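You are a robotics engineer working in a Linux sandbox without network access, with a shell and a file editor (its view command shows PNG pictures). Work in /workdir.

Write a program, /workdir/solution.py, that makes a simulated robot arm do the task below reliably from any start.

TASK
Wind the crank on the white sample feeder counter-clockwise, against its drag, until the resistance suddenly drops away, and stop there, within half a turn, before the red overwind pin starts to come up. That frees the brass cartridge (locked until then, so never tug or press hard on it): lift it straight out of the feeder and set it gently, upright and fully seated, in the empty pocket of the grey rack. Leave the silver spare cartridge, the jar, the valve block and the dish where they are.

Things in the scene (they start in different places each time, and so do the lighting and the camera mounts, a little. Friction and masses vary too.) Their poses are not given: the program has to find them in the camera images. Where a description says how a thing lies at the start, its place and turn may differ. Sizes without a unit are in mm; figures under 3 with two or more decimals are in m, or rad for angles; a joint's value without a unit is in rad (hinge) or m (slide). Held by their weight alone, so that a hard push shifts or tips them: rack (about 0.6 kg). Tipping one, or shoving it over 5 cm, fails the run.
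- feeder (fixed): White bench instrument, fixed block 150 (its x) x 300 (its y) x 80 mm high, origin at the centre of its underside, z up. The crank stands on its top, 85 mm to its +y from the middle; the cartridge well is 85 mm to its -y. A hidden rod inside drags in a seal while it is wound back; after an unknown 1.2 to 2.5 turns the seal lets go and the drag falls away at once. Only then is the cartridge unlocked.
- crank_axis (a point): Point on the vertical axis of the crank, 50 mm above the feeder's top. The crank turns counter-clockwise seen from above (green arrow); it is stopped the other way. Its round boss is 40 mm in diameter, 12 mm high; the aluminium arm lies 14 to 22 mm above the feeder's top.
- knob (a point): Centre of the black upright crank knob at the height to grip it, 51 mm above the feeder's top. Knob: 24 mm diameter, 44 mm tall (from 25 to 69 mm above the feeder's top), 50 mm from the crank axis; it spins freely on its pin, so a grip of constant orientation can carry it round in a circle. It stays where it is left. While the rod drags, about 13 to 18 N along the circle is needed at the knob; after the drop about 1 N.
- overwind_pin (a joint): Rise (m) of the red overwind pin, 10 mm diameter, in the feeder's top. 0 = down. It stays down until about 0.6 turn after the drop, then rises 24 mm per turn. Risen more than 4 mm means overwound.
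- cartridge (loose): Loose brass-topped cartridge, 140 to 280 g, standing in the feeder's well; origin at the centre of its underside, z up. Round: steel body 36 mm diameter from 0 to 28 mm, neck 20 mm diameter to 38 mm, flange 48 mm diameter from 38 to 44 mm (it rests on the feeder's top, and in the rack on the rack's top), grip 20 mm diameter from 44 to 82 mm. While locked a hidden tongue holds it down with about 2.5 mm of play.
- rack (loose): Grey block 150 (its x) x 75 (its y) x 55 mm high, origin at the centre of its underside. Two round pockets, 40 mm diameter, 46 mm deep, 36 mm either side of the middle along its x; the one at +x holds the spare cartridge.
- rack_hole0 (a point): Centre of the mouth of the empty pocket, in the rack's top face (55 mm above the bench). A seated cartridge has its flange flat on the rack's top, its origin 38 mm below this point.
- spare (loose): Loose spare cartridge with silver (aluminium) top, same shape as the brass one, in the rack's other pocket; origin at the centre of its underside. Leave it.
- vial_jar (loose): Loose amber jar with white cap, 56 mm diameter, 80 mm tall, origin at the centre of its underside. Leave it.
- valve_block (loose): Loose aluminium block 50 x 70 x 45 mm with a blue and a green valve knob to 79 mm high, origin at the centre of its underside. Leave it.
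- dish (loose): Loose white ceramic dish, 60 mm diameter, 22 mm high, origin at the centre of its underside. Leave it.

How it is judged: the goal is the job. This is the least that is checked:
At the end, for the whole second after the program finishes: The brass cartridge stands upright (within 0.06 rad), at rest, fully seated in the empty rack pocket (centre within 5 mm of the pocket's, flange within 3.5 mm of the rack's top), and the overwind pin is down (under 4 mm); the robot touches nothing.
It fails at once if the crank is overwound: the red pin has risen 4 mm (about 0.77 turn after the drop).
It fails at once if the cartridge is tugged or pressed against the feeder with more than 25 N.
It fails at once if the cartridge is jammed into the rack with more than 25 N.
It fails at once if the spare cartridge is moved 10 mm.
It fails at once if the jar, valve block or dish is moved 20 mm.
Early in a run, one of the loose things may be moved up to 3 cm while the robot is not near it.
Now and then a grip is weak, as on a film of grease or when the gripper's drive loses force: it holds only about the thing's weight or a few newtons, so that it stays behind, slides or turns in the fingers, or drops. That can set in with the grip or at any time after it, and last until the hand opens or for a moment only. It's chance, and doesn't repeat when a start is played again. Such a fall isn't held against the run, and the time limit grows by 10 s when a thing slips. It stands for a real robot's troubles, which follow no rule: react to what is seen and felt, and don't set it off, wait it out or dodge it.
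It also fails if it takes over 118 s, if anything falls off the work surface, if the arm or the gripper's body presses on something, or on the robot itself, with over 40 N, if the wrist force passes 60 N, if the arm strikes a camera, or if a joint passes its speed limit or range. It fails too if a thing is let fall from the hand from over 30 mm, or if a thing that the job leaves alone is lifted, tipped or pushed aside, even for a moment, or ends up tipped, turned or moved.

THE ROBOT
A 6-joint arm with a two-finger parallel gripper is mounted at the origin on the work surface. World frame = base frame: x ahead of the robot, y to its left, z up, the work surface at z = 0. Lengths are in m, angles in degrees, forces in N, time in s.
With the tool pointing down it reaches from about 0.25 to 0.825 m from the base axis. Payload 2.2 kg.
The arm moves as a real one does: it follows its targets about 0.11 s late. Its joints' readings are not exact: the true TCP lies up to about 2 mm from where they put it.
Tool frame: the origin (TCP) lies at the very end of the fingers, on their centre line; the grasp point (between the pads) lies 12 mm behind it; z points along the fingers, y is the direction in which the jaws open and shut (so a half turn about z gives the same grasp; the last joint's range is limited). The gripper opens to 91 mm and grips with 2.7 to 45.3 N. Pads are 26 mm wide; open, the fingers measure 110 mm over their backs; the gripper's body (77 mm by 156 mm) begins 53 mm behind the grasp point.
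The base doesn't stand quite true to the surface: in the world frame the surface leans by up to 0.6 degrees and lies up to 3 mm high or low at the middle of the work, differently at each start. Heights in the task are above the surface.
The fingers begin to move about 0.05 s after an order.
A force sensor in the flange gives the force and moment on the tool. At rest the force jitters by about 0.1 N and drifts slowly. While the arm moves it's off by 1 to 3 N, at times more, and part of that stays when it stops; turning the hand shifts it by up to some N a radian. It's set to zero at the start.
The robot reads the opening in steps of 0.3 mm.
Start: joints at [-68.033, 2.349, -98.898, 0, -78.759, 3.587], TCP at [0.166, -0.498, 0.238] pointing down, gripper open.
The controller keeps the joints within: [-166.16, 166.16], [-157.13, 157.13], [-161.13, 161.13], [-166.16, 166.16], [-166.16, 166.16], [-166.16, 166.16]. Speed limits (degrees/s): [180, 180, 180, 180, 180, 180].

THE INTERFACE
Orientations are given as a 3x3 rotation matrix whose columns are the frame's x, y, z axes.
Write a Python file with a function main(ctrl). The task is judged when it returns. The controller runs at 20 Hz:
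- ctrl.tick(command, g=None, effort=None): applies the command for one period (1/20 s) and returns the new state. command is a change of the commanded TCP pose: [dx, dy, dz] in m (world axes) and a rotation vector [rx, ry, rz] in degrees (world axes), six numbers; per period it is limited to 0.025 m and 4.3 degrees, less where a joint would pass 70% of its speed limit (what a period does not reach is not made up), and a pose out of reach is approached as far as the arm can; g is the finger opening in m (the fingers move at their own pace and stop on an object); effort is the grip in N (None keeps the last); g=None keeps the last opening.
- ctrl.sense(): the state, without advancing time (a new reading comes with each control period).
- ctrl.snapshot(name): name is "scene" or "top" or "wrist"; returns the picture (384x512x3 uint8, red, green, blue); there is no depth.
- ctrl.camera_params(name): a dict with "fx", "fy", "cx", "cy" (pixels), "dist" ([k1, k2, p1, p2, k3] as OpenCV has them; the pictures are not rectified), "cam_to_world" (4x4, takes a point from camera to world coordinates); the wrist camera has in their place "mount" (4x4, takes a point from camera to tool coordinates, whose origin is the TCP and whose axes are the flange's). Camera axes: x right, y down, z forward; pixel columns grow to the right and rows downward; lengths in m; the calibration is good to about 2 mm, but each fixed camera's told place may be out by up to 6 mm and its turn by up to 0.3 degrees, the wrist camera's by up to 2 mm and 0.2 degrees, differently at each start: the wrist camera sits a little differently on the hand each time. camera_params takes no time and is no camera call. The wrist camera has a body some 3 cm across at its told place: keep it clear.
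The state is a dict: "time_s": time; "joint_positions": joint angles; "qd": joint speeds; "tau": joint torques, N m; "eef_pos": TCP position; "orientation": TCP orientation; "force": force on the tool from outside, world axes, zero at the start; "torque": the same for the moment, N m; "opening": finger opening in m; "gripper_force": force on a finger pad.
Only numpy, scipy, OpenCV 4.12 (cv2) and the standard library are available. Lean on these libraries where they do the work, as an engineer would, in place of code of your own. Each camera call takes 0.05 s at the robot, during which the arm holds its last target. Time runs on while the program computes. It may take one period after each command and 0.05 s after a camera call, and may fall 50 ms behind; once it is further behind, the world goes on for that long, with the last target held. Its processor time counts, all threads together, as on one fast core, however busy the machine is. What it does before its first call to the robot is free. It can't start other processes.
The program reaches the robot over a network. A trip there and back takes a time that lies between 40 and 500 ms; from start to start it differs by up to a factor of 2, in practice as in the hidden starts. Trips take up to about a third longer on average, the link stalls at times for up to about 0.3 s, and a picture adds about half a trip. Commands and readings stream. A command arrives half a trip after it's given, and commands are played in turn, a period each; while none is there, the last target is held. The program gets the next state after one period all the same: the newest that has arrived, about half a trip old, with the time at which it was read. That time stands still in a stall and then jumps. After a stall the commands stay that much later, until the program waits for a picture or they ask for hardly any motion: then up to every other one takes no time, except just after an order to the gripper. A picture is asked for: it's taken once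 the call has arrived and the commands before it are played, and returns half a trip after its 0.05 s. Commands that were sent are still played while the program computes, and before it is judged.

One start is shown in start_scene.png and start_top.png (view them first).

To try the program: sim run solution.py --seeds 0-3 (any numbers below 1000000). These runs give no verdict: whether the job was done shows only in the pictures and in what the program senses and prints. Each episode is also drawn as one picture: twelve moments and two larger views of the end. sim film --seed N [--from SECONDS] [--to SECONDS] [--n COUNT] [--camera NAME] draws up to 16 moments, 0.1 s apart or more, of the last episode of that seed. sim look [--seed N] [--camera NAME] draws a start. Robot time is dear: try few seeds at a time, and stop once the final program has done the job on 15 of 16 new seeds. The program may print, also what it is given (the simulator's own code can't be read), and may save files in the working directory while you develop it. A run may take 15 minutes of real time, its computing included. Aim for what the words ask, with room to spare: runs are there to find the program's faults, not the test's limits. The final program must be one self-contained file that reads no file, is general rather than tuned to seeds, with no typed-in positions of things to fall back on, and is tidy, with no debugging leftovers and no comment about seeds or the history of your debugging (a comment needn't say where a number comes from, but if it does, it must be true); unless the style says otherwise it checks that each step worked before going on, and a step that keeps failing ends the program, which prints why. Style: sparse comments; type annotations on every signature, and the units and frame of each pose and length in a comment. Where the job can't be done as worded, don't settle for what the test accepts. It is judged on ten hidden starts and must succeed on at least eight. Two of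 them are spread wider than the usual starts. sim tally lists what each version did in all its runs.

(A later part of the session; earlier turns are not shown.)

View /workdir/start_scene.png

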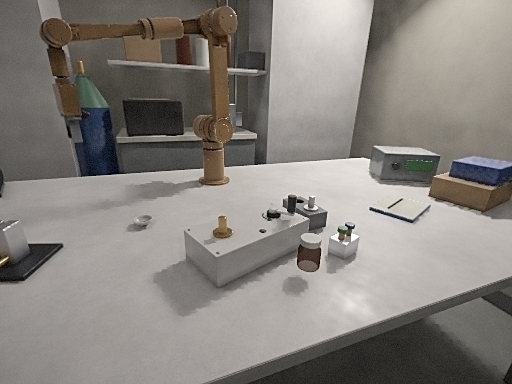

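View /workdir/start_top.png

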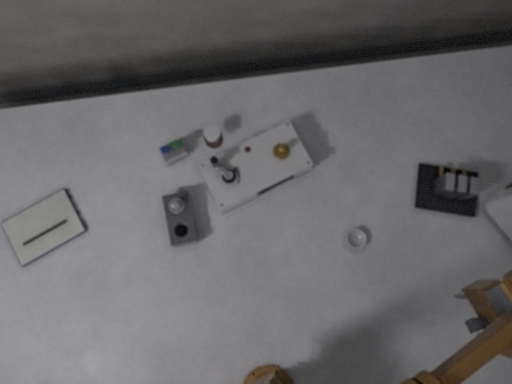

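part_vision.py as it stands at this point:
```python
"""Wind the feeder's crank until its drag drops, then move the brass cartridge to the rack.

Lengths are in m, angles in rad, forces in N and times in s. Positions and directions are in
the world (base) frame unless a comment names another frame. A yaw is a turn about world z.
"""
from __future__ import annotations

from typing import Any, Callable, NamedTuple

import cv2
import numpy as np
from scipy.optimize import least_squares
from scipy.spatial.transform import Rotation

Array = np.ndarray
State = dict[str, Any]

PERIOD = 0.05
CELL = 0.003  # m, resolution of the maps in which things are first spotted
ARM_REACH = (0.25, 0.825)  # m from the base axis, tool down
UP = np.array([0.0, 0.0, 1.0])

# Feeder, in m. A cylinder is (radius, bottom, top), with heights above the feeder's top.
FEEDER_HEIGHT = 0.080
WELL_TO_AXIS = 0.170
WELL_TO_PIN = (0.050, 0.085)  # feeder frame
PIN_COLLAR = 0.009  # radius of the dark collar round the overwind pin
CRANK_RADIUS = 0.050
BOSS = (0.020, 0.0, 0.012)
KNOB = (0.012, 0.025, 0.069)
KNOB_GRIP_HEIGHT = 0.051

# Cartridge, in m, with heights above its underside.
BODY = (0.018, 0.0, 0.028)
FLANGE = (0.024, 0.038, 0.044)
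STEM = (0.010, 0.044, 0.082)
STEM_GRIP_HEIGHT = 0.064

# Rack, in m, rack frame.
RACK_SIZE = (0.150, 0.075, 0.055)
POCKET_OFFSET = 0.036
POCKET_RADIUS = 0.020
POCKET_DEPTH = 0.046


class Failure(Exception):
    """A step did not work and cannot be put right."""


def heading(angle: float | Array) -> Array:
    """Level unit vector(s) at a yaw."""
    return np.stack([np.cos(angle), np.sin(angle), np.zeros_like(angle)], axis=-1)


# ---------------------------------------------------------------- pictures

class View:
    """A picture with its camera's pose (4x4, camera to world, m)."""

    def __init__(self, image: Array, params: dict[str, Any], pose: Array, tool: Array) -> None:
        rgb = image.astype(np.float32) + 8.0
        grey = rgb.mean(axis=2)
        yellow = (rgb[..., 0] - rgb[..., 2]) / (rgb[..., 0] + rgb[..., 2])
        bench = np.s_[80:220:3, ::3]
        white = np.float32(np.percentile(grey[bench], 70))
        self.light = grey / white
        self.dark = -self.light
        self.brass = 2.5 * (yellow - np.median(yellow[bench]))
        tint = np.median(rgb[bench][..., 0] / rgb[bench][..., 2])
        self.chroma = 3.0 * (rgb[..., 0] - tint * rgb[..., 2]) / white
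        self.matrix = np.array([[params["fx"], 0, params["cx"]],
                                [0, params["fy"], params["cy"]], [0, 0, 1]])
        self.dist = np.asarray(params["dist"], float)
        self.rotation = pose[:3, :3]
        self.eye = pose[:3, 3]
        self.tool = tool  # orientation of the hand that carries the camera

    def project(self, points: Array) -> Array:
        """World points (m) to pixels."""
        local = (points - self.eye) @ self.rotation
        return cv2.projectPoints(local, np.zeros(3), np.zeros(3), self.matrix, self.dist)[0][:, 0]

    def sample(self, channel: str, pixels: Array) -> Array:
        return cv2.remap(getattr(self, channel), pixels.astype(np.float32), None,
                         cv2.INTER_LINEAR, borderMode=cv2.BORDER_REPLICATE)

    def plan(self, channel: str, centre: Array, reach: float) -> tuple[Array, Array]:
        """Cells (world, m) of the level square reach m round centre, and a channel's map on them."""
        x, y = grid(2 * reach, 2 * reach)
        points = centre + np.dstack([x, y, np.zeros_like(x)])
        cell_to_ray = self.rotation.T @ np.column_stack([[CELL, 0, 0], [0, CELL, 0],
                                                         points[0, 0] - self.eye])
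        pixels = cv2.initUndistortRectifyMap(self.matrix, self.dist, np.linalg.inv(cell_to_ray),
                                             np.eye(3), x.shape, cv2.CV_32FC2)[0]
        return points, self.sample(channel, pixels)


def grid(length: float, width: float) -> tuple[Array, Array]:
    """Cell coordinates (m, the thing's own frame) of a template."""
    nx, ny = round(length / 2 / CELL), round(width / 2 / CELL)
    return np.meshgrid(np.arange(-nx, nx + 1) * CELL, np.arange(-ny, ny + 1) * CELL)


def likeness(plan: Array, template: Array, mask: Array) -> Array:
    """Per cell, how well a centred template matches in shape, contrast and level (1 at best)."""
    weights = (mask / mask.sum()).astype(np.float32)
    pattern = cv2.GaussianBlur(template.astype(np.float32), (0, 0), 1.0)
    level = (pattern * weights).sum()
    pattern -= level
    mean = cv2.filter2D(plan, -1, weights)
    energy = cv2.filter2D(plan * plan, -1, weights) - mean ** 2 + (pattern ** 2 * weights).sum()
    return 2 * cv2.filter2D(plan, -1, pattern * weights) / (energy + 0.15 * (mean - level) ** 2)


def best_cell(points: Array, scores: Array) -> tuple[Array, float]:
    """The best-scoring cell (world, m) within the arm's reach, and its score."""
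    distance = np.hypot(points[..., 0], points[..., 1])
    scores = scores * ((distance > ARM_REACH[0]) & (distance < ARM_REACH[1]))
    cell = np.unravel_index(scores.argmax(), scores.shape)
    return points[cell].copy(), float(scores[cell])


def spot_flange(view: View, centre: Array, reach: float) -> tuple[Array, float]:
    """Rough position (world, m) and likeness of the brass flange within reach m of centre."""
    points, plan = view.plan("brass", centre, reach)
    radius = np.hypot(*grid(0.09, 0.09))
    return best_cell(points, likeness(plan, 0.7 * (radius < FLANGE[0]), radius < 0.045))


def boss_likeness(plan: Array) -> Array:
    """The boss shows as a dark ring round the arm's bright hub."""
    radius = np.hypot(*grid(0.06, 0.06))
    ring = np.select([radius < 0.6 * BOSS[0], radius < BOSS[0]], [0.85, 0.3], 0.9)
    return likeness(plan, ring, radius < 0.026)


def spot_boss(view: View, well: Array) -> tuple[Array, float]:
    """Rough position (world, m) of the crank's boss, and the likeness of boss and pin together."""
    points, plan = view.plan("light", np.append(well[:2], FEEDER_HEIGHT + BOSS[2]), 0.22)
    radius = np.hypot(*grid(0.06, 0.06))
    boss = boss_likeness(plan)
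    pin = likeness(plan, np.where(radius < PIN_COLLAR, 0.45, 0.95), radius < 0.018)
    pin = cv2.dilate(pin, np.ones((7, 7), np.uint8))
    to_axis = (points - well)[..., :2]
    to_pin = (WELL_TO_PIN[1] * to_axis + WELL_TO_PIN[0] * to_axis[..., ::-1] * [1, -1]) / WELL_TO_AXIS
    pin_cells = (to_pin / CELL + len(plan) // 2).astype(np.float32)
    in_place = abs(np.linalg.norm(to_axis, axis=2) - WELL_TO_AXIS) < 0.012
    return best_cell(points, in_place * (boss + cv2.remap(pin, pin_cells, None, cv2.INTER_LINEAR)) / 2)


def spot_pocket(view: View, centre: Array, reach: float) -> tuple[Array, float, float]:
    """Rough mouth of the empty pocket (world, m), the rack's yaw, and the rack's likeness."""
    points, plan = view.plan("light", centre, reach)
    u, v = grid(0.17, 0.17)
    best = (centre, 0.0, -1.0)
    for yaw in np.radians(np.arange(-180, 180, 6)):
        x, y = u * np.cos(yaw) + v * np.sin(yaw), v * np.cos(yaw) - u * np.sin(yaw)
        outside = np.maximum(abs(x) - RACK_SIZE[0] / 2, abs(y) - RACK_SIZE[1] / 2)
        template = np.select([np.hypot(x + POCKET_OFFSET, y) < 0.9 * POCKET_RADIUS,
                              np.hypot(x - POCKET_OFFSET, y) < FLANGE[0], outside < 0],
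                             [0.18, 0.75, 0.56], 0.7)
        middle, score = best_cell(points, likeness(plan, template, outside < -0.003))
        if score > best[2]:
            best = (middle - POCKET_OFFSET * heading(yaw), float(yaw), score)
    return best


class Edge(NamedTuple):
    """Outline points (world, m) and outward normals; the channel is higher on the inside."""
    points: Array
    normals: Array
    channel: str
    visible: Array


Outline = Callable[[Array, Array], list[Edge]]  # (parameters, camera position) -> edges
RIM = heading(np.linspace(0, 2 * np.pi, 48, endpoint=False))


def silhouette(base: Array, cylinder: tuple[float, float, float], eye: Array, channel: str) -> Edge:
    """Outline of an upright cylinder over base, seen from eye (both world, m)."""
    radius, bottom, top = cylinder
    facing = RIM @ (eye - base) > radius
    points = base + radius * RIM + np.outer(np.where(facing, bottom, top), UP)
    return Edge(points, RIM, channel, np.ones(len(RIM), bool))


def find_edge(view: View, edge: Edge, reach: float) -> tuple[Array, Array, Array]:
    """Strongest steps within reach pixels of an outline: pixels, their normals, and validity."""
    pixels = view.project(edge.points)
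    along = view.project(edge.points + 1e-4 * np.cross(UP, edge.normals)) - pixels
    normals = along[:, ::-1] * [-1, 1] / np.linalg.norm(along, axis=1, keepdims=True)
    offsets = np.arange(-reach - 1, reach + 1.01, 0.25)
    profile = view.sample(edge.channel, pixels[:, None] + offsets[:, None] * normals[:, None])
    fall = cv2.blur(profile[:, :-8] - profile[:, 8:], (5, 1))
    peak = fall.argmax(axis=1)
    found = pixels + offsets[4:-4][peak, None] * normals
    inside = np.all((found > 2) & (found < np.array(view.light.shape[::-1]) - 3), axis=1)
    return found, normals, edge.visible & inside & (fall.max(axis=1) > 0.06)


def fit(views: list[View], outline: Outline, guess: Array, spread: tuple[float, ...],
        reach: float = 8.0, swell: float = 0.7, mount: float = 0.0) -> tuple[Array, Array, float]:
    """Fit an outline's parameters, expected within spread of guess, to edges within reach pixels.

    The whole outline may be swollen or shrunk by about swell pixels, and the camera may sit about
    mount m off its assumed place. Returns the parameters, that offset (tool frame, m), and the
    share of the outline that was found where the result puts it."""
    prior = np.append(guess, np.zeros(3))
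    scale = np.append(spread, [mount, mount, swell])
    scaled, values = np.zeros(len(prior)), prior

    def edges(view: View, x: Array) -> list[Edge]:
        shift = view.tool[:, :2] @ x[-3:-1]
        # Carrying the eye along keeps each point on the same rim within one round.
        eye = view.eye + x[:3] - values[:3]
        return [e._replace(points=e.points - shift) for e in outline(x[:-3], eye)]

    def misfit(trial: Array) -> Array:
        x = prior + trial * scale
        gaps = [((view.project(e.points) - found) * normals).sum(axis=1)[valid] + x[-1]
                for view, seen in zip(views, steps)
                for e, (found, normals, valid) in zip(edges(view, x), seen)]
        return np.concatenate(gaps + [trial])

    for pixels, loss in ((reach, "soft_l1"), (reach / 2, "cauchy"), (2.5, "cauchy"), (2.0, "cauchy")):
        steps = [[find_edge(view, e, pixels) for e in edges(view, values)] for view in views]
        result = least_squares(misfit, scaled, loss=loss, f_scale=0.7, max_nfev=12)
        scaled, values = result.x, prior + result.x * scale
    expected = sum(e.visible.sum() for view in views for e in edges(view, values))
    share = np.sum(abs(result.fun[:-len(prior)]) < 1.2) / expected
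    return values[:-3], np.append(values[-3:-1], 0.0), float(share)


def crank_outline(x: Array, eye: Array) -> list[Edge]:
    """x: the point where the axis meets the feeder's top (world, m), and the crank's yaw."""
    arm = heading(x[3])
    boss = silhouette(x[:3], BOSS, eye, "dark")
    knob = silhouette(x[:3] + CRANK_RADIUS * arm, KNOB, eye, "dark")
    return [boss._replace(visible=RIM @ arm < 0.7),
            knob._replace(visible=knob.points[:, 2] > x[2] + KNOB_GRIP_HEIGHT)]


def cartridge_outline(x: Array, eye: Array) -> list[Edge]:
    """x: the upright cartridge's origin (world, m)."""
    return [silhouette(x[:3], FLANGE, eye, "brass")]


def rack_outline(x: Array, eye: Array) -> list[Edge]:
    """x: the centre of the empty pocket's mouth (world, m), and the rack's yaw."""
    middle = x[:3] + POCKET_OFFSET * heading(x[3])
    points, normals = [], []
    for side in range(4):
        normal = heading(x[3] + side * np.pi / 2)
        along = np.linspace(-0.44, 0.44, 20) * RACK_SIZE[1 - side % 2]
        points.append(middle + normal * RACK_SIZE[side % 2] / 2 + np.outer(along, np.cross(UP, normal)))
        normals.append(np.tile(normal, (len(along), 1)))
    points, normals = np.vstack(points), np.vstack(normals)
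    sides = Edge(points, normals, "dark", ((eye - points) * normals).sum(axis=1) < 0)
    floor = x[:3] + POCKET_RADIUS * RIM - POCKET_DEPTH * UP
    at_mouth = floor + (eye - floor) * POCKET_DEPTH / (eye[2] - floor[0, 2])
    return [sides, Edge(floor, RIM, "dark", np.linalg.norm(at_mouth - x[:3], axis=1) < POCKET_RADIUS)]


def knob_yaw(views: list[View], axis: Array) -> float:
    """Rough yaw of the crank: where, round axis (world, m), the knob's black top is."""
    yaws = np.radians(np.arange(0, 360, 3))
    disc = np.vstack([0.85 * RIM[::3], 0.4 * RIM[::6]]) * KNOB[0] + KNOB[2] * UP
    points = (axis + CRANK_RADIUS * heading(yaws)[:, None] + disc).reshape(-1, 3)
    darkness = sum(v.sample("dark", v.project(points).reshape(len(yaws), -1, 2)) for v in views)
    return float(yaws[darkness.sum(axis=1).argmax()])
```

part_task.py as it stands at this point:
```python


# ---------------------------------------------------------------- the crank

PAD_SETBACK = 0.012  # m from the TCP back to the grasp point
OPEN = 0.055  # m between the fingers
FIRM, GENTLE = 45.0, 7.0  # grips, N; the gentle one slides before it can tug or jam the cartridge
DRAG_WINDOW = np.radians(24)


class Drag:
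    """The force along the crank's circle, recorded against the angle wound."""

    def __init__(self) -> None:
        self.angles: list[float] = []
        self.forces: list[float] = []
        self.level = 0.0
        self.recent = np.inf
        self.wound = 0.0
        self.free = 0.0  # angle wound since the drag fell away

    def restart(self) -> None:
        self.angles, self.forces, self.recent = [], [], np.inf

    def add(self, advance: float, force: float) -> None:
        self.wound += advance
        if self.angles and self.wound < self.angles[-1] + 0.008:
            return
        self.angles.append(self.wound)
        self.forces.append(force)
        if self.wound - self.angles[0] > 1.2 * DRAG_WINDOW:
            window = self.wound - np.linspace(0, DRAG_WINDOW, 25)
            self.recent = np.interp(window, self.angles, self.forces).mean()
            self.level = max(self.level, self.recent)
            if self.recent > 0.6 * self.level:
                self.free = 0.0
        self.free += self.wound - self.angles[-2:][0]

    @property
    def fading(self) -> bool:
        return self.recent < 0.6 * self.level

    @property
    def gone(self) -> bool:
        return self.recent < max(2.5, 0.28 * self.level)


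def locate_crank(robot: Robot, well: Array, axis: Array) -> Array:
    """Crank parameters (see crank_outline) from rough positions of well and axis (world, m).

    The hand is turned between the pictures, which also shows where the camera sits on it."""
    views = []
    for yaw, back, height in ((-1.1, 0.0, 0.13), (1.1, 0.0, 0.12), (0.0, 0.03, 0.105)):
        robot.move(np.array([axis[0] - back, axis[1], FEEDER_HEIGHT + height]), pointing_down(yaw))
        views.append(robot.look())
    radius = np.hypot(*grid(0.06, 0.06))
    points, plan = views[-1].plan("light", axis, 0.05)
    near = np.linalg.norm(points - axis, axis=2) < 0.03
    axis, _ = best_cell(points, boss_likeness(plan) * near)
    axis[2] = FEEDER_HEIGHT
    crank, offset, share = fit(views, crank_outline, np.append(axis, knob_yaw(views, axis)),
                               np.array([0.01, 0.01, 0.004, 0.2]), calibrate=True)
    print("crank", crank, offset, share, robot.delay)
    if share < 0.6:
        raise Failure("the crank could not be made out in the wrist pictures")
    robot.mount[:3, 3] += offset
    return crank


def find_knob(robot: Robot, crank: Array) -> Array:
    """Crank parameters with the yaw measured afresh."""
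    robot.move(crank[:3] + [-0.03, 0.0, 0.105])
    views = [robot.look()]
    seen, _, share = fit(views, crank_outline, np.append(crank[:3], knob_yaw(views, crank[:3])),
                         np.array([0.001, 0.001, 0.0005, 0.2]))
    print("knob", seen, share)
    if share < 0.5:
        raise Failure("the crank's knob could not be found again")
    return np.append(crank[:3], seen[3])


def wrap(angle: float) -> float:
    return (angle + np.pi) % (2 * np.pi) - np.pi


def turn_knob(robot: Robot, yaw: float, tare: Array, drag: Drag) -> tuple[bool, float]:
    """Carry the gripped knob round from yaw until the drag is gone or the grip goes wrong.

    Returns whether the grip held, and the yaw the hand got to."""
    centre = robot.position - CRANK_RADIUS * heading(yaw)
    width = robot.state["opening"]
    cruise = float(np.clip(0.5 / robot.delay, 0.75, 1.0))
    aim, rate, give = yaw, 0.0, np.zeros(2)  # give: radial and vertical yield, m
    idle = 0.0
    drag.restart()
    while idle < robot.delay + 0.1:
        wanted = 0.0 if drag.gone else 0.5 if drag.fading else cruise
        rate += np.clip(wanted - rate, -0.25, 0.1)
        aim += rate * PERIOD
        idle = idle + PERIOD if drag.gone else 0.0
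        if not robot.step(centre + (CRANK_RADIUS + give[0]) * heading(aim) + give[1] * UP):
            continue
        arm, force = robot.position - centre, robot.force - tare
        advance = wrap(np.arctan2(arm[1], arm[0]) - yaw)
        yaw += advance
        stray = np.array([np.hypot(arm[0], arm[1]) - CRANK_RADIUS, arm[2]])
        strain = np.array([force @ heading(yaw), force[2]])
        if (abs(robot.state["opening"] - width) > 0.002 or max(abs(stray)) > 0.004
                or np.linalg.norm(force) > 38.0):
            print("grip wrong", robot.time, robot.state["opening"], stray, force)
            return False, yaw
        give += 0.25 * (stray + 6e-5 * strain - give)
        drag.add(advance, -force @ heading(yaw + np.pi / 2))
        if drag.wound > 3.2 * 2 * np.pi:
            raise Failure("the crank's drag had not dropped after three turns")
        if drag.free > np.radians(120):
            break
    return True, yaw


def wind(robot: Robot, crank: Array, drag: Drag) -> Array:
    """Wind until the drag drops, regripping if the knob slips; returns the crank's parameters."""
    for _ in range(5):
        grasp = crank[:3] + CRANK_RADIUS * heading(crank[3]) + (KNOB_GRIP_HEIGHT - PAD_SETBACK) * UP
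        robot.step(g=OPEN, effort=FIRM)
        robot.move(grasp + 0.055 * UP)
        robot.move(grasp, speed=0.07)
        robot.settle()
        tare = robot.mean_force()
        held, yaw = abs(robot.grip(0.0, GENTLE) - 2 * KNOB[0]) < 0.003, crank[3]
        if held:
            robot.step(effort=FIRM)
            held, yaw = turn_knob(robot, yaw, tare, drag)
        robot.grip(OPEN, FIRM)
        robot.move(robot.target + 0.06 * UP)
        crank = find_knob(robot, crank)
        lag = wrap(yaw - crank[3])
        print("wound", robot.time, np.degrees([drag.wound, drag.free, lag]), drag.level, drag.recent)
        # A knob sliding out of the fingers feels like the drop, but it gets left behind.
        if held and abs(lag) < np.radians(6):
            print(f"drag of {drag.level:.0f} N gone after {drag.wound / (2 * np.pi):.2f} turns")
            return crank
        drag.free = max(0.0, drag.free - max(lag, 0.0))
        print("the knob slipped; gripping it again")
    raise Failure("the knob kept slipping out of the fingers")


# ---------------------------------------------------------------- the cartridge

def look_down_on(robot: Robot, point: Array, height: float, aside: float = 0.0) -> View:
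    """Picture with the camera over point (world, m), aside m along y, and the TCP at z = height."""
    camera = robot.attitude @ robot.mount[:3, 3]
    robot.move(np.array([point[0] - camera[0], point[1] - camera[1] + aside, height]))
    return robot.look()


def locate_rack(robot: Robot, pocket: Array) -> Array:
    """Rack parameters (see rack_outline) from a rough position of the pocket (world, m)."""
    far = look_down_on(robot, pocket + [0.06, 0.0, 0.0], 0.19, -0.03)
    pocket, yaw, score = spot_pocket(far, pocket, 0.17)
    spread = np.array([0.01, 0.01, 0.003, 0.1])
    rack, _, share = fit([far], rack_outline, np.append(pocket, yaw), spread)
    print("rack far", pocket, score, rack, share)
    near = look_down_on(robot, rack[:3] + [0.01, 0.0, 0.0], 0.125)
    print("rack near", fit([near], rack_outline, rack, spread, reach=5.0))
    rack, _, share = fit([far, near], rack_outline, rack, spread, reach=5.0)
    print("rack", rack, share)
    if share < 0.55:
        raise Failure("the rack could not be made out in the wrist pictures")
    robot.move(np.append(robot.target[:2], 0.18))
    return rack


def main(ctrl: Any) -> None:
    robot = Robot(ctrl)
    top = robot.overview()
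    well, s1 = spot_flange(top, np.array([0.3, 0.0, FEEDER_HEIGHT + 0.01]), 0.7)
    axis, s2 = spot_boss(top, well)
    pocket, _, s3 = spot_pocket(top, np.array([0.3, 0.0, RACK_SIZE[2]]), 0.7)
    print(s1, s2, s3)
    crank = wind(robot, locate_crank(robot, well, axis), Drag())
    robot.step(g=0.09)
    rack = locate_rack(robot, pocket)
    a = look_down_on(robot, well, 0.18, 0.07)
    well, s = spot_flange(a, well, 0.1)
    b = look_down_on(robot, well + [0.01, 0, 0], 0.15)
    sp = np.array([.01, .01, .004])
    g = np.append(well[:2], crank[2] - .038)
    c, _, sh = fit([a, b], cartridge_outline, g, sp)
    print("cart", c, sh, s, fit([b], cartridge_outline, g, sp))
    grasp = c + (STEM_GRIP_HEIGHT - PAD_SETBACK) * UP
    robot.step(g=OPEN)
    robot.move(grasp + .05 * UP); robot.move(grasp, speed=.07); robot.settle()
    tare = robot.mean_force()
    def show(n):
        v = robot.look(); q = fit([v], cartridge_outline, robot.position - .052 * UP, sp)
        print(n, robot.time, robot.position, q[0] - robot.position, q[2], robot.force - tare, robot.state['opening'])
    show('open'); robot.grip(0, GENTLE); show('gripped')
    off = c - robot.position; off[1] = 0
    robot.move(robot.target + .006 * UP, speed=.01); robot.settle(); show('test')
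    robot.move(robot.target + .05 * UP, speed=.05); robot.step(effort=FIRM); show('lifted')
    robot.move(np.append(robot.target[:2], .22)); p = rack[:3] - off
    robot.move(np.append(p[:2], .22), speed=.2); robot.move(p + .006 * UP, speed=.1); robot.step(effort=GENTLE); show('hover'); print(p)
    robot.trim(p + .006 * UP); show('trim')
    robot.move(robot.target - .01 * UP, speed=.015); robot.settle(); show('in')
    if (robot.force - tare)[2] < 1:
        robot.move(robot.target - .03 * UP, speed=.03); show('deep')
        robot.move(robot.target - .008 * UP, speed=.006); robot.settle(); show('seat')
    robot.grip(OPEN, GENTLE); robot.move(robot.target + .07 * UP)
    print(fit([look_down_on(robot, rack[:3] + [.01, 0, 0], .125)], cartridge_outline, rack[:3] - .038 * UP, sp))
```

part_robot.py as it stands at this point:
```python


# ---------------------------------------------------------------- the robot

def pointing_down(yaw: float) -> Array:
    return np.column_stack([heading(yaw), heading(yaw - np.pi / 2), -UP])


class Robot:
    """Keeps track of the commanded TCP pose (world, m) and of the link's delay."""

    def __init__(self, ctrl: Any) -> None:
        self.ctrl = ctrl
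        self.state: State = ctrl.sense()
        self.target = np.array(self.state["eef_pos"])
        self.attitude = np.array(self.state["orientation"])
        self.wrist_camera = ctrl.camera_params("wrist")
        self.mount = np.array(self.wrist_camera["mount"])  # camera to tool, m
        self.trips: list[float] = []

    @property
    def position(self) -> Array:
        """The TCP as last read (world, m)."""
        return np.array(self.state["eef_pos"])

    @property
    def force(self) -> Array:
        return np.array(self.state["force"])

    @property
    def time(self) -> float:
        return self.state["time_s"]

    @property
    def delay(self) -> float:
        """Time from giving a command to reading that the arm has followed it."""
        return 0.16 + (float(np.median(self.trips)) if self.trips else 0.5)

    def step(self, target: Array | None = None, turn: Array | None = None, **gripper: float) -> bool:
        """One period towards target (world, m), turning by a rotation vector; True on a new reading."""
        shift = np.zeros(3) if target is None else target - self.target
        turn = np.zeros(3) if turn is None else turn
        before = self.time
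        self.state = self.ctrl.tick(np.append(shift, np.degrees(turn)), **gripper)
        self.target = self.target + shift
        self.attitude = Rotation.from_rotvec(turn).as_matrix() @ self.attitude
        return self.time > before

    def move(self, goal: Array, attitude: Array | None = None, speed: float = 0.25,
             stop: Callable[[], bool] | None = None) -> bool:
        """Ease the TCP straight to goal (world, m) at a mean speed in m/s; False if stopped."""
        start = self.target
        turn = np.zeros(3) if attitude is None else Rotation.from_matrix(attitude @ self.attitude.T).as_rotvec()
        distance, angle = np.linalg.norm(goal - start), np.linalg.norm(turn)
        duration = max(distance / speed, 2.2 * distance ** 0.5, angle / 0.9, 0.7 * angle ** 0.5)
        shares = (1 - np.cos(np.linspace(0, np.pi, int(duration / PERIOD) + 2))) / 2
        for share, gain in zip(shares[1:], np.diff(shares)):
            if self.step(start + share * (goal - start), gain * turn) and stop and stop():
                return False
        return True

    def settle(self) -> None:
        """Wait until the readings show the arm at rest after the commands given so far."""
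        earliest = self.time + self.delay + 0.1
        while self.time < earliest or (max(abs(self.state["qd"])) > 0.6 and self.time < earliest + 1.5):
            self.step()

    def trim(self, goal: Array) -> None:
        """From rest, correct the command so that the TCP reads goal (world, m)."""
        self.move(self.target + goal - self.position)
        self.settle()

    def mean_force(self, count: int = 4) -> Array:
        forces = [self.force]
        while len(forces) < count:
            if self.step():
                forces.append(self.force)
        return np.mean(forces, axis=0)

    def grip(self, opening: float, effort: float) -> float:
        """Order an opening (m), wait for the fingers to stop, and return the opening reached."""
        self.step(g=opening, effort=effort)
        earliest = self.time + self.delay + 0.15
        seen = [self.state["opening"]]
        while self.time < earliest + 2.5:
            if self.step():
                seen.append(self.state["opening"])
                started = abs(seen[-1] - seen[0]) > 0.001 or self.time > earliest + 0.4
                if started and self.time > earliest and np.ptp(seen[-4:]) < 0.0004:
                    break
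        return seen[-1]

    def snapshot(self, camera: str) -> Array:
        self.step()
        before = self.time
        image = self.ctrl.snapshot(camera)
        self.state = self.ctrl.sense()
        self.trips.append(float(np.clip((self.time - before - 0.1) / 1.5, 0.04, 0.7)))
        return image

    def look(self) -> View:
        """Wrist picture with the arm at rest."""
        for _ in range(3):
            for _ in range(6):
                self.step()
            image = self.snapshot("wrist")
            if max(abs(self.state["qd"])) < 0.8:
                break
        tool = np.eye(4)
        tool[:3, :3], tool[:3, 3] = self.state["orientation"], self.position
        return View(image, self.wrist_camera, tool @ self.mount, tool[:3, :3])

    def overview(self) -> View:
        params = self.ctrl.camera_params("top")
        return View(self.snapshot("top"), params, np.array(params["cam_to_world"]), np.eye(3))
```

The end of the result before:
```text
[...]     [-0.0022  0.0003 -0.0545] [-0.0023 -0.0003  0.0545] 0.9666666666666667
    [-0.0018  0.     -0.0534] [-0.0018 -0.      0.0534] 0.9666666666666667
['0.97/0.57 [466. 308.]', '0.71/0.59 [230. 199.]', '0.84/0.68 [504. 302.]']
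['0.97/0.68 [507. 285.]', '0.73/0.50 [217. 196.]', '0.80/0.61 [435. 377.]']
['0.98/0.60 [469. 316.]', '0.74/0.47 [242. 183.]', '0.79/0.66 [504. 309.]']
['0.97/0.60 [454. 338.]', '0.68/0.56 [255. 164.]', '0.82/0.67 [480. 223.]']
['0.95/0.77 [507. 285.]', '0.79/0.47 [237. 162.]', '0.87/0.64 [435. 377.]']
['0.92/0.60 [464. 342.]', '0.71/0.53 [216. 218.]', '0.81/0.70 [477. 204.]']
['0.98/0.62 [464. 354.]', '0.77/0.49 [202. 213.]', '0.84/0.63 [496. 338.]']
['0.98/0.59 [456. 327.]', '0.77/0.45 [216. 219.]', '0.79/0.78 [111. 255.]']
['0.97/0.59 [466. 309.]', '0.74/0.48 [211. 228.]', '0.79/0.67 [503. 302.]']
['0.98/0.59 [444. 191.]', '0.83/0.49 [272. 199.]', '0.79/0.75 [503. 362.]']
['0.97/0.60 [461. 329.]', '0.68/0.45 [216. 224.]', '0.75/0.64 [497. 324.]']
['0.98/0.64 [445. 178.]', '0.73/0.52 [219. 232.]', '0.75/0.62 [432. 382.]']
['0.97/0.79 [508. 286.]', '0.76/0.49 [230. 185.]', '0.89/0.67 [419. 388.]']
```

```bash
cd /workdir; python3 - <<'E'
s=open('part_vision.py').read()
s=s.replace("STEM_GRIP_HEIGHT = 0.064","STEM_GRIP_HEIGHT = 0.066").replace("BODY = (0.018, 0.0, 0.028)\n","")
a=s.index('        rgb = image');b=s.index('        self.matrix =')
s=s[:a]+'''        rgb = image.astype(np.float32) + 8.0
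        grey, red, blue = rgb.mean(axis=2), rgb[..., 0], rgb[..., 2]
        bench = np.s_[80:220:3, ::3]
        white = np.float32(np.percentile(grey[bench], 70))
        blue = blue * np.median(red[bench] / blue[bench])
        self.light = grey / white
        self.dark = -self.light
        self.brass = 2.5 * (red - blue) / (red + blue)  # the same in shade: for spotting
        self.chroma = 3.0 * (red - blue) / white  # linear across a blurred edge: for fitting
'''+s[b:]
s=s.replace('''        return points, self.sample(channel, pixels)
''','''        return points, self.sample(channel, pixels) * self.shows(pixels)
''').replace('''    def sample(self''','''    def shows(self, pixels: Array) -> Array:
        return np.all((pixels > 2) & (pixels < np.array(self.light.shape[::-1]) - 3), axis=-1)

    def sample(self''').replace('''    inside = np.all((found > 2) & (found < np.array(view.light.shape[::-1]) - 3), axis=1)
''','').replace("edge.visible & inside &","edge.visible & view.shows(found) &")
s=s.replace('''    u, v = grid(0.17, 0.17)
''','''    colour = view.plan("brass", centre, reach)[1]
    greyness = 1 - cv2.blur(((colour > 0.3) | (plan == 0)).astype(np.float32), (25, 25))
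    u, v = grid(0.17, 0.17)
''').replace("best_cell(points, likeness(plan, template, outside < -0.003))","best_cell(points, greyness ** 2 * likeness(plan, template, outside < -0.003))")
s=s.replace('''    return [silhouette(x[:3], FLANGE, eye, "brass")]
''','''    return [silhouette(x[:3], FLANGE, eye, "chroma")]


def held_outline(x: Array, eye: Array) -> list[Edge]:
    """As cartridge_outline, between the fingers: the flange's near edge and the stem's far edge."""
    nearness = RIM @ (eye - x[:3]) / np.linalg.norm(eye[:2] - x[:2])
    return [silhouette(x[:3], FLANGE, eye, "chroma")._replace(visible=nearness > 0.6),
            silhouette(x[:3], STEM, eye, "chroma")._replace(visible=nearness < -0.6)]
''')
open('part_vision.py','w').write(s)

s=open('part_task.py').read()
s=s[:s.index("# ---------------------------------------------------------------- the cartridge")]
s=s.replace('''PAD_SETBACK = 0.012  # m from the TCP back to the grasp point
OPEN = 0.055  # m between the fingers
FIRM, GENTLE = 45.0, 7.0  # grips, N; the gentle one slides before it can tug or jam the cartridge
DRAG_WINDOW = np.radians(24)
''','''KNOB_OPENING = 0.055  # m
DRAG_WINDOW = np.radians(24)  # longer than one tooth of the drag's ripple
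''')
s=s.replace("robot.step(g=OPEN","robot.step(g=KNOB_OPENING").replace("robot.grip(OPEN","robot.grip(KNOB_OPENING")
s=s.replace("def locate_crank(robot: Robot, well: Array, axis: Array)","def locate_crank(robot: Robot, axis: Array)").replace("from rough positions of well and axis","from a rough position of its axis")
s=s.replace("    radius = np.hypot(*grid(0.06, 0.06))\n","").replace("np.array([0.01, 0.01, 0.004, 0.2]), calibrate=True","(0.01, 0.01, 0.004, 0.2), mount=0.003").replace("np.array([0.001, 0.001, 0.0005, 0.2])","(0.001, 0.001, 0.0005, 0.2)")
s=s.replace("abs(lag) < np.radians(6)","lag < np.radians(15)")
s+='''# ---------------------------------------------------------------- the cartridge

STEM_OPENING = 0.038  # m
LOCKED_PULL = 6.0  # N, well over the cartridge's weight
TOUCH = 4.0  # N of support that tell that the cartridge has landed


class Locked(Exception):
    """The feeder still holds the cartridge down."""


class Slipped(Exception):
    """The cartridge slid or fell and has to be picked up anew."""


class Hold(NamedTuple):
    """The gripped cartridge's origin (tool frame, m): as located before, and as seen in the hand."""
    offset: Array
    seen: Array


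def look_down_on(robot: Robot, point: Array, shift: tuple[float, float], height: float = TRAVEL_HEIGHT,
                 attitude: Array | None = None) -> View:
    """Picture with the camera shift (tool x, y; m) from over point and the TCP at height (world, m)."""
    attitude = robot.attitude if attitude is None else attitude
    tcp = point + attitude @ (np.append(shift, 0.0) - robot.mount[:3, 3])
    robot.move(np.append(tcp[:2], height), attitude)
    return robot.look()


def rise(robot: Robot) -> None:
    robot.move(np.append(robot.target[:2], max(TRAVEL_HEIGHT, robot.target[2])), speed=0.12)


def clear_attitude(point: Array, crank: Array) -> Array:
    """Hand orientation that keeps the gripper's body, low over point (world, m), off the knob."""
    knob = crank[:3] + CRANK_RADIUS * heading(crank[3]) - point
    attitudes = [pointing_down(yaw) for yaw in np.radians([0, 30, -30, 60, -60, 90])]
    return max(attitudes, key=lambda a: min(max(abs(knob @ a[:, :2]) - HAND_HALF_SIZE), 0.03))


def locate_rack(robot: Robot, pocket: Array, crank: Array) -> Array:
    """Mouth of the empty pocket from a rough position of it (both world, m)."""
    robot.step(g=WIDE_OPENING)
    for _ in range(3):
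        far = look_down_on(robot, pocket, (0.065, 0.025), attitude=clear_attitude(pocket, crank))
        pocket, yaw, score = spot_pocket(far, pocket, 0.17)
        middle = pocket + POCKET_OFFSET * heading(yaw)
        rack, _, share = fit([far], rack_outline, np.append(pocket, yaw), (0.01, 0.01, 0.003, 0.1), 6.0, 0.2)
        print("#rack far", pocket, score, rack, share)
        if share < 0.45:
            continue
        near = look_down_on(robot, middle, (0.02, -0.02), 0.165)
        rack, _, share = fit([far, near], rack_outline, rack, (0.005, 0.005, 0.003, 0.1), 3.0, 0.2)
        print("#rack", robot.time, rack, share)
        if share > 0.5:
            return rack[:3]
    raise Failure("the rack could not be made out in the wrist pictures")


def locate_cartridge(robot: Robot, flange: Array, attitude: Array) -> Array:
    """Origin of the upright cartridge from a rough position of its flange (both world, m)."""
    robot.step(g=WIDE_OPENING)
    for _ in range(2):
        views, across = [], []
        for shift in ((0.04, -0.07), (0.01, 0.0)):
            views.append(look_down_on(robot, flange, shift, attitude=attitude))
            flange, _ = spot_flange(views[-1], flange, 0.2)
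            ray = flange - views[-1].eye
            across.append(np.eye(3) - np.outer(ray, ray) / (ray @ ray))
        crossing = np.linalg.lstsq(np.vstack(across), np.hstack([a @ v.eye for a, v in zip(across, views)]))[0]
        flange[2] = np.clip(crossing[2], FLANGE[2], FEEDER_HEIGHT + FLANGE[2])
        origin, _, share = fit(views, cartridge_outline, flange - FLANGE[2] * UP, (0.01, 0.01, 0.03))
        print("#cart", robot.time, flange, origin, share)
        if share > 0.7:
            return origin
    raise Failure("the cartridge is not to be seen standing upright")


def see_in_hand(robot: Robot, expected: Array) -> Array | None:
    """The held cartridge's origin, which may have slid down from expected (both tool frame, m)."""
    view = robot.look()
    for slide in (0.0, 0.007, -0.006, 0.014, 0.021):
        guess = robot.position + view.tool @ expected - slide * UP
        origin, _, share = fit([view], held_outline, guess, (0.004, 0.004, 0.01), swell=0.0)
        print("#hand", robot.time, (origin - robot.position) @ view.tool, share)
        if share > 0.7:
            return (origin - robot.position) @ view.tool
    return None


def holds_stem(robot: Robot) -> bool:
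    return abs(robot.state["opening"] - 2 * STEM[0]) < 0.003


def let_go(robot: Robot) -> None:
    robot.grip(STEM_OPENING, GENTLE)
    rise(robot)


def lower(robot: Robot, depth: float, speed: float, hanging: float) -> bool:
    """Lower the cartridge by up to depth m; True if it lands. hanging is the z force while it's free."""
    def landed() -> bool:
        return robot.force[2] - hanging > TOUCH

    unhindered = robot.move(robot.target - depth * UP, speed=speed, stop=landed) and robot.settle(landed)
    if not unhindered:
        robot.move(np.append(robot.target[:2], robot.position[2] - 0.001))
        robot.settle()
    return not unhindered


def pick(robot: Robot, origin: Array, attitude: Array, clear_height: float) -> Hold:
    """Grip the cartridge at origin and lift its underside straight to clear_height (world, m)."""
    grasp = origin + (STEM_GRIP_HEIGHT - PAD_SETBACK) * UP
    robot.step(g=STEM_OPENING, effort=GENTLE)
    robot.move(np.append(grasp[:2], robot.target[2]), attitude)
    robot.move(grasp, speed=0.08)
    robot.settle()
    tare = robot.mean_force()[2]
    robot.grip(0.0, GENTLE)
    offset = (origin - robot.position) @ robot.state["orientation"] * [1, 0, 1]  # the jaws centre it in y
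    seen = see_in_hand(robot, offset)
    if seen is None or not holds_stem(robot):
        raise Slipped("the fingers missed the cartridge")

    def held_down() -> bool:
        return tare - robot.force[2] > LOCKED_PULL

    if not (robot.move(grasp + 0.006 * UP, speed=0.008, stop=held_down) and robot.settle(held_down)):
        robot.move(grasp + 0.002 * UP)
        raise Locked("the cartridge is still locked")
    # Stop just short of leaving the well, so that a sliding cartridge can go straight back.
    robot.move(grasp + 0.030 * UP, speed=0.035, stop=held_down)
    robot.step(effort=FIRM)
    now = see_in_hand(robot, seen)
    print("#weight", tare - robot.force[2], robot.state["gripper_force"])
    if now is None or np.linalg.norm(now - seen) > 0.003 or robot.state["gripper_force"] < FIRM / 2:
        robot.step(effort=GENTLE)
        slide = 0.024 if now is None else max(now[2] - seen[2], 0.0)
        lower(robot, max(robot.target[2] - grasp[2] - slide, 0.0), 0.025, robot.force[2])
        raise Slipped("the cartridge slid in the fingers")
    robot.move(np.append(grasp[:2], max(clear_height + offset[2], robot.target[2])), speed=0.1)
    return Hold(offset, seen)


def carry_height(start: Array, end: Array, crank: Array) -> float:
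    """Lowest safe height of the cartridge's underside on the way from start to end (world, m)."""
    knob = crank[:3] + CRANK_RADIUS * heading(crank[3])
    gap = np.linalg.norm((np.linspace(start, end, 100) - knob)[:, :2], axis=1).min()
    return crank[2] + (KNOB[2] + 0.02 if gap < 0.055 else 0.042)


def place(robot: Robot, hold: Hold, pocket: Array, attitude: Array) -> None:
    """Carry the cartridge to the pocket's mouth (world, m) and lower it until the flange rests."""
    def lost() -> bool:
        return not holds_stem(robot)

    over = pocket - attitude @ hold.offset
    if robot.move(np.append(over[:2], robot.target[2]), attitude, speed=0.2, stop=lost):
        robot.move(over + 0.028 * UP, speed=0.1, stop=lost)
    for nudge in 0.002 * np.array([[0, 0, 0], [1, 0, 0], [-1, 0, 0], [0, 1, 0], [0, -1, 0]]):
        now = see_in_hand(robot, hold.seen)
        if lost():
            raise Slipped("the cartridge fell out of the fingers")
        shift = np.array([0.0, 0.0, 0.02]) if now is None else now - hold.seen
        offset = hold.offset + shift if np.linalg.norm(shift) > 0.003 else hold.offset
        start = pocket + nudge - attitude @ offset + 0.005 * UP
        robot.move(start, speed=0.05)
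        robot.step(effort=GENTLE)
        robot.settle()
        hanging = robot.mean_force()[2]
        miss = pocket + nudge - robot.position - robot.state["orientation"] @ offset
        print("#miss", robot.time, miss, shift)
        robot.move(robot.target + miss * [1, 1, 0])
        if not (lower(robot, 0.011, 0.012, hanging) or lower(robot, 0.026, 0.022, hanging)):
            break
        print("the cartridge caught on the pocket; trying again")
        robot.move(start + 0.005 * UP, speed=0.04)
    else:
        raise Failure("the cartridge would not go into the pocket")
    for depth in (0.009, 0.005, 0.005):
        if lost() or lower(robot, depth, 0.007, hanging) or robot.mean_force()[2] - hanging > 1.2:
            break
    print("#seat", robot.time, robot.position + attitude @ offset - pocket, robot.force[2] - hanging)


def transfer(robot: Robot, flange: Array, pocket: Array, crank: Array, drag: Drag) -> None:
    """Move the cartridge, its flange roughly at flange, until it's seen seated in pocket (world, m)."""
    for tries_left in range(4, -1, -1):
        origin = locate_cartridge(robot, flange, clear_attitude(pocket, crank))
        flange = origin + FLANGE[2] * UP
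        error = origin + FLANGE[1] * UP - pocket
        if np.linalg.norm(error[:2]) < 0.004 and abs(error[2]) < 0.005:
            print("the cartridge is seated in the rack", error)
            return
        if not tries_left:
            break
        try:
            hold = pick(robot, origin, clear_attitude(origin, crank), carry_height(origin, pocket, crank))
            place(robot, hold, pocket, clear_attitude(pocket, crank))
            let_go(robot)
            flange = pocket + (FLANGE[2] - FLANGE[1]) * UP
        except Slipped as slip:
            print(f"{slip}; picking it up again")
            flange = np.append(robot.position[:2], FEEDER_HEIGHT)
            let_go(robot)
        except Locked as lock:
            let_go(robot)
            if drag.free > np.radians(90):
                raise Failure(f"{lock}, and more winding could overwind the crank") from lock
            print(f"{lock}; winding a little further")
            crank = wind(robot, find_knob(robot, crank), drag)
    raise Failure("the cartridge could not be brought into the pocket")


def main(ctrl: Any) -> None:
    robot = Robot(ctrl)
    try:
        top = robot.overview()
        ahead = np.array([ARM_REACH[1] / 2, 0.0, 0.0])
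        flange, flange_score = spot_flange(top, ahead + FEEDER_HEIGHT * UP, 0.7)
        axis, boss_score = spot_boss(top, flange)
        pocket, _, rack_score = spot_pocket(top, ahead + RACK_SIZE[2] * UP, 0.7)
        print("#", flange_score, boss_score, rack_score)
        if min(flange_score, boss_score, rack_score) < 0.4:
            raise Failure("the feeder or the rack is not to be seen in the top picture")
        drag = Drag()
        crank = wind(robot, locate_crank(robot, axis), drag)
        transfer(robot, flange, locate_rack(robot, pocket, crank), crank, drag)
    except Failure as failure:
        print(f"stopped: {failure}")
'''
s=s.replace("robot.move(crank[:3] + [-0.03, 0.0, 0.105])","robot.move(np.array([crank[0] - 0.03, crank[1], TRAVEL_HEIGHT]), pointing_down(0.0))")
for k in ('crank','knob','wound','grip wrong'): s=s.replace(f'print("{k}"',f'print("#{k}"')
open('part_task.py','w').write(s)

s=open('part_robot.py').read()
s=s.replace('''def pointing_down''','''PAD_SETBACK = 0.012  # m from the TCP back to the grasp point
HAND_HALF_SIZE = np.array([0.039, 0.078])  # the gripper's body, m, tool x and y
WIDE_OPENING = 0.090  # m; the fingers are then out of the camera's way
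TRAVEL_HEIGHT = 0.185  # m, world z of a TCP that clears everything on the bench
FIRM, GENTLE = 45.0, 7.0  # grips, N; the gentle one slides before it can tug or jam the cartridge


def pointing_down''')
a=s.index('    def settle');b=s.index('    def mean_force')
s=s[:a]+'''    def settle(self, stop: Callable[[], bool] | None = None) -> bool:
        """Wait until the readings show the arm at rest after the commands so far; False if stopped."""
        earliest = self.time + self.delay + 0.1
        while self.time < earliest or (max(abs(self.state["qd"])) > 0.6 and self.time < earliest + 1.5):
            if self.step() and stop and stop():
                return False
        return True

'''+s[b:]
open('part_robot.py','w').write(s)
E
python3 t4.py | tail -13
cat part_vision.py part_robot.py part_task.py part_log.py > dev.py; sim run dev.py --seeds 4-7
```

```text
['0.97/0.56 [466. 308.]', '0.71/0.59 [230. 199.]', '0.84/0.68 [493. 237.]']
['0.97/0.69 [507. 285.]', '0.73/0.50 [217. 196.]', '0.80/0.60 [466. 208.]']
['0.98/0.60 [469. 316.]', '0.74/0.47 [242. 183.]', '0.79/0.62 [212. 127.]']
['0.97/0.60 [454. 338.]', '0.68/0.56 [255. 164.]', '0.82/0.64 [474. 247.]']
['0.95/0.78 [507. 285.]', '0.79/0.47 [237. 162.]', '0.87/0.58 [241. 205.]']
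['0.92/0.59 [464. 342.]', '0.71/0.53 [216. 218.]', '0.81/0.70 [477. 204.]']
['0.98/0.62 [464. 354.]', '0.77/0.49 [202. 213.]', '0.84/0.60 [478. 248.]']
['0.98/0.59 [456. 327.]', '0.77/0.45 [216. 219.]', '0.78/0.61 [490. 222.]']
['0.97/0.59 [466. 309.]', '0.74/0.48 [211. 228.]', '0.79/0.59 [472. 218.]']
['0.98/0.59 [444. 191.]', '0.83/0.49 [272. 199.]', '0.79/0.61 [490. 217.]']
['0.97/0.60 [461. 329.]', '0.68/0.45 [216. 224.]', '0.75/0.64 [475. 238.]']
['0.98/0.64 [445. 178.]', '0.73/0.52 [219. 232.]', '0.75/0.61 [492. 228.]']
['0.97/0.80 [508. 286.]', '0.76/0.49 [230. 185.]', '0.89/0.57 [465. 205.]']
seed 4: ran (57.07 s, 2.06 s of it while the program computed)
  peaks (forces smoothed over 0.04 s; joint_speed as a share of its limit): {'wrist_N': 18.17, 'joint_speed': 0.45}
  printed:
    # 0.9736363887786865 0.6659336090087891 0.8052420020103455
    #crank [ 0.6596 -0.0103  0.0791  1.9961] [-0.0003 -0.001   0.    ] 0.9408602150537635 0.2766666666666663
    #knob [ 0.6597 -0.0108  0.0821  0.1515] 1.0
    #wound 27.5417 [610.4166  32.2444  -3.8949] 9.781543659099661 1.0207615820513436
    drag of 10 N gone after 1.70 turns
    #rack far [0.5071 0.381  0.055 ] 0.7739963531494141 [ 0.5057  0.3791  0.0562 -0.1936] 0.7115384615384616
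    #rack 31.2 [ 0.5058  0.3791  0.0562 -0.1927] 0.7320574162679426
    #cart 35.1833 [ 0.5745 -0.156   0.0893] [ 0.5755 -0.1574  0.0438] 0.9895833333333334
    #hand 38.65 [-0.0031 -0.0003  0.0617] 1.0
    #hand 41.375 [-0.0036 -0.0003  0.0627] 1.0
    #weight 2.852681494907085 44.99911440128926
    #hand 45.6917 [-0.0031 -0.0003  0.0619] 1.0
    #miss 46.7917 [ 0.0002  0.0003 -0.0055] [-0.      0.      0.0002]
    #seat 51.4417 [ 0.0006  0.0004 -0.038 ] 9.348654530734885
    #cart 55.6333 [0.5058 0.3791 0.0622] [0.5061 0.3791 0.0168] 0.96875
    the cartridge is seated in the rack [ 0.0003  0.     -0.0014]
    d/run_50832.pkl
seed 5: ran (81.45 s, 2.31 s of it while the program computed)
  peaks (forces smoothed over 0.04 s; joint_speed as a share of its limit): {'wrist_N': 36.46, 'joint_speed': 0.45}
  printed:
    # 0.9630278944969177 0.7972338199615479 0.868907630443573
    #crank [0.6062 0.0229 0.0779 1.018 ] [-0.0012 -0.0014  0.    ] 0.9025641025641026 0.3044000000000001
    #knob [0.6064 0.0226 0.078  5.7636] 0.9558823529411765
    #wound 28.6583 [631.9144  43.4818   0.0141] 9.552755205374378 1.8767513231288229
    drag of 10 N gone after 1.76 turns
    #rack far [0.4309 0.2175 0.055 ] 0.7557141780853271 [0.4287 0.2166 0.0559 0.1009] 0.7788461538461539
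    #rack 31.9583 [0.4288 0.2166 0.0564 0.1018] 0.7990430622009569
    #cart 35.65 [ 0.6195 -0.147   0.08  ] [ 0.6196 -0.1464  0.0399] 0.9583333333333334
    #hand 39.275 [-0.0023 -0.0002  0.0612] 0.8928571428571429
    #hand 42.1 [-0.0042  0.0002  0.0648] 0.8571428571428571
    #weight 2.513164117653014 44.95574911125004
    the cartridge slid in the fingers; picking it up again
    #cart 47.85 [ 0.6198 -0.1467  0.08  ] [ 0.6195 -0.1467  0.0394] 0.96875
    #hand 51.4667 [-0.0023 -0.0002  0.0604] 0.9642857142857143
    #hand 54.2833 [ 0.0036 -0.0003  0.0645] 0.5357142857142857
    #hand 54.2833 [ 0.0029 -0.0005  0.0681] 0.5357142857142857
    #hand 54.2833 [0.0097 0.0015 0.034 ] 0.2857142857142857
    #hand 54.2833 [-0.0001 -0.0007  0.0813] 0.5357142857142857
    #hand 54.2833 [-0.0003 -0.0008  0.0822] 0.5714285714285714
    #weight 0.6254939828974655 0.0
    the cartridge slid in the fingers; picking it up again
    #cart 59.4 [ 0.6188 -0.1445  0.0887] [ 0.6192 -0.1454  0.0398] 0.9375
    #hand 63.0167 [-0.0024 -0.0002  0.0612] 0.9285714285714286
    #hand 65.8333 [-0.0035  0.0001  0.0631] 0.8928571428571429
    #weight 2.643693044644712 44.97231351211667
    #hand 69.55 [-0.0029 -0.0002  0.0619] 0.8571428571428571
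    #miss 70.7 [-0.0002  0.0006 -0.0056] [-0.0005 -0.      0.0007]
    #seat 75.65 [ 0.0002  0.0005 -0.0385] 11.5655276378659
    #cart 80.0 [0.4288 0.2166 0.0624] [0.4286 0.2168 0.0159] 0.9270833333333334
    the cartridge is seated in the rack [-0.0002  0.0002 -0.0025]
    d/run_80189.pkl
seed 6: ran (61.0 s, 2.01 s of it while the program computed)
  peaks (forces smoothed over 0.04 s; joint_speed as a share of its limit): {'wrist_N': 19.22, 'joint_speed': 0.45}
  printed:
    # 0.9170742034912109 0.7081040740013123 0.8050211668014526
    #crank [0.4948 0.0845 0.0814 3.4498] [ 0.0003 -0.0012  0.    ] 0.956989247311828 0.3766666666666666
    #knob [0.4949 0.0838 0.0814 3.9321] 0.8064516129032258
    #wound 29.9 [743.4656  39.4144  -4.1673] 9.525304919661718 1.3361869624959735
    drag of 10 N gone after 2.07 turns
    #rack far [0.4411 0.324  0.055 ] 0.726732611656189 [0.4438 0.3215 0.0606 0.2098] 0.819047619047619
    #rack 33.3917 [0.4438 0.3216 0.0608 0.2097] 0.8238095238095238
    #cart 37.2333 [ 0.4905 -0.084   0.0977] [ 0.4911 -0.0857  0.0464] 0.9583333333333334
    #hand 41.0667 [-0.0026  0.0002  0.0612] 1.0
    #hand 43.9917 [-0.0035  0.0002  0.0625] 0.9285714285714286
    #weight 2.3460159948527775 44.99120856402442
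    #hand 48.625 [-0.0027  0.0002  0.0615] 1.0
    #miss 49.825 [ 0.0001  0.0003 -0.0055] [-0.0001  0.      0.0003]
    #seat 54.925 [ 0.0008  0.0001 -0.0383] 11.671531730902943
    #cart 59.525 [0.4438 0.3216 0.0668] [0.4445 0.321  0.0223] 0.9375
    the cartridge is seated in the rack [ 0.0006 -0.0006 -0.0005]
    d/run_16851.pkl
seed 7: ran (62.88 s, 2.13 s of it while the program computed)
  peaks (forces smoothed over 0.04 s; joint_speed as a share of its limit): {'wrist_N': 23.99, 'joint_speed': 0.45}
  printed:
    # 0.9806386232376099 0.7955487966537476 0.8403628468513489
    #crank [0.496  0.1356 0.0833 5.0414] [-0.0009 -0.0002  0.    ] 0.9487179487179487 0.3655333333333337
    #knob [0.4952 0.1346 0.0811 1.1924] 1.0
    #wound 32.1667 [844.7607  38.2141 -14.7108] 9.721750500988115 -0.9827316966715328
    drag of 10 N gone after 2.35 turns
    #rack far [0.5539 0.3405 0.055 ] 0.7619890570640564 [0.5534 0.3398 0.0606 0.0737] 0.8269230769230769
    #rack 35.6083 [0.5535 0.3396 0.0612 0.0739] 0.8229665071770335
    #cart 39.3667 [ 0.4935 -0.033   0.0888] [ 0.4943 -0.0343  0.0453] 0.9270833333333334
    #hand 43.1333 [-0.0023 -0.      0.062 ] 0.9642857142857143
    #hand 46.05 [-0.0031 -0.      0.0634] 0.9285714285714286
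    #weight 2.227997265126602 44.96734200976789
    #hand 50.5667 [-0.0028 -0.0002  0.0632] 0.8214285714285714
    #miss 51.7667 [-0.0001  0.0006 -0.0054] [-0.0005 -0.0001  0.0011]
    #seat 56.8667 [ 0.0009  0.0005 -0.0377] 10.131208680574012
    #cart 61.4 [0.5535 0.3396 0.0638] [0.5543 0.3397 0.0211] 0.9583333333333334
    the cartridge is seated in the rack [ 0.0008  0.0001 -0.0021]
    d/run_24695.pkl
seed 4 drawn, picture: /workdir/pics/film_9_4.png
seed 5 drawn, picture: /workdir/pics/film_9_5.png
seed 6 drawn, picture: /workdir/pics/film_9_6.png
seed 7 drawn, picture: /workdir/pics/film_9_7.png
4 run
```

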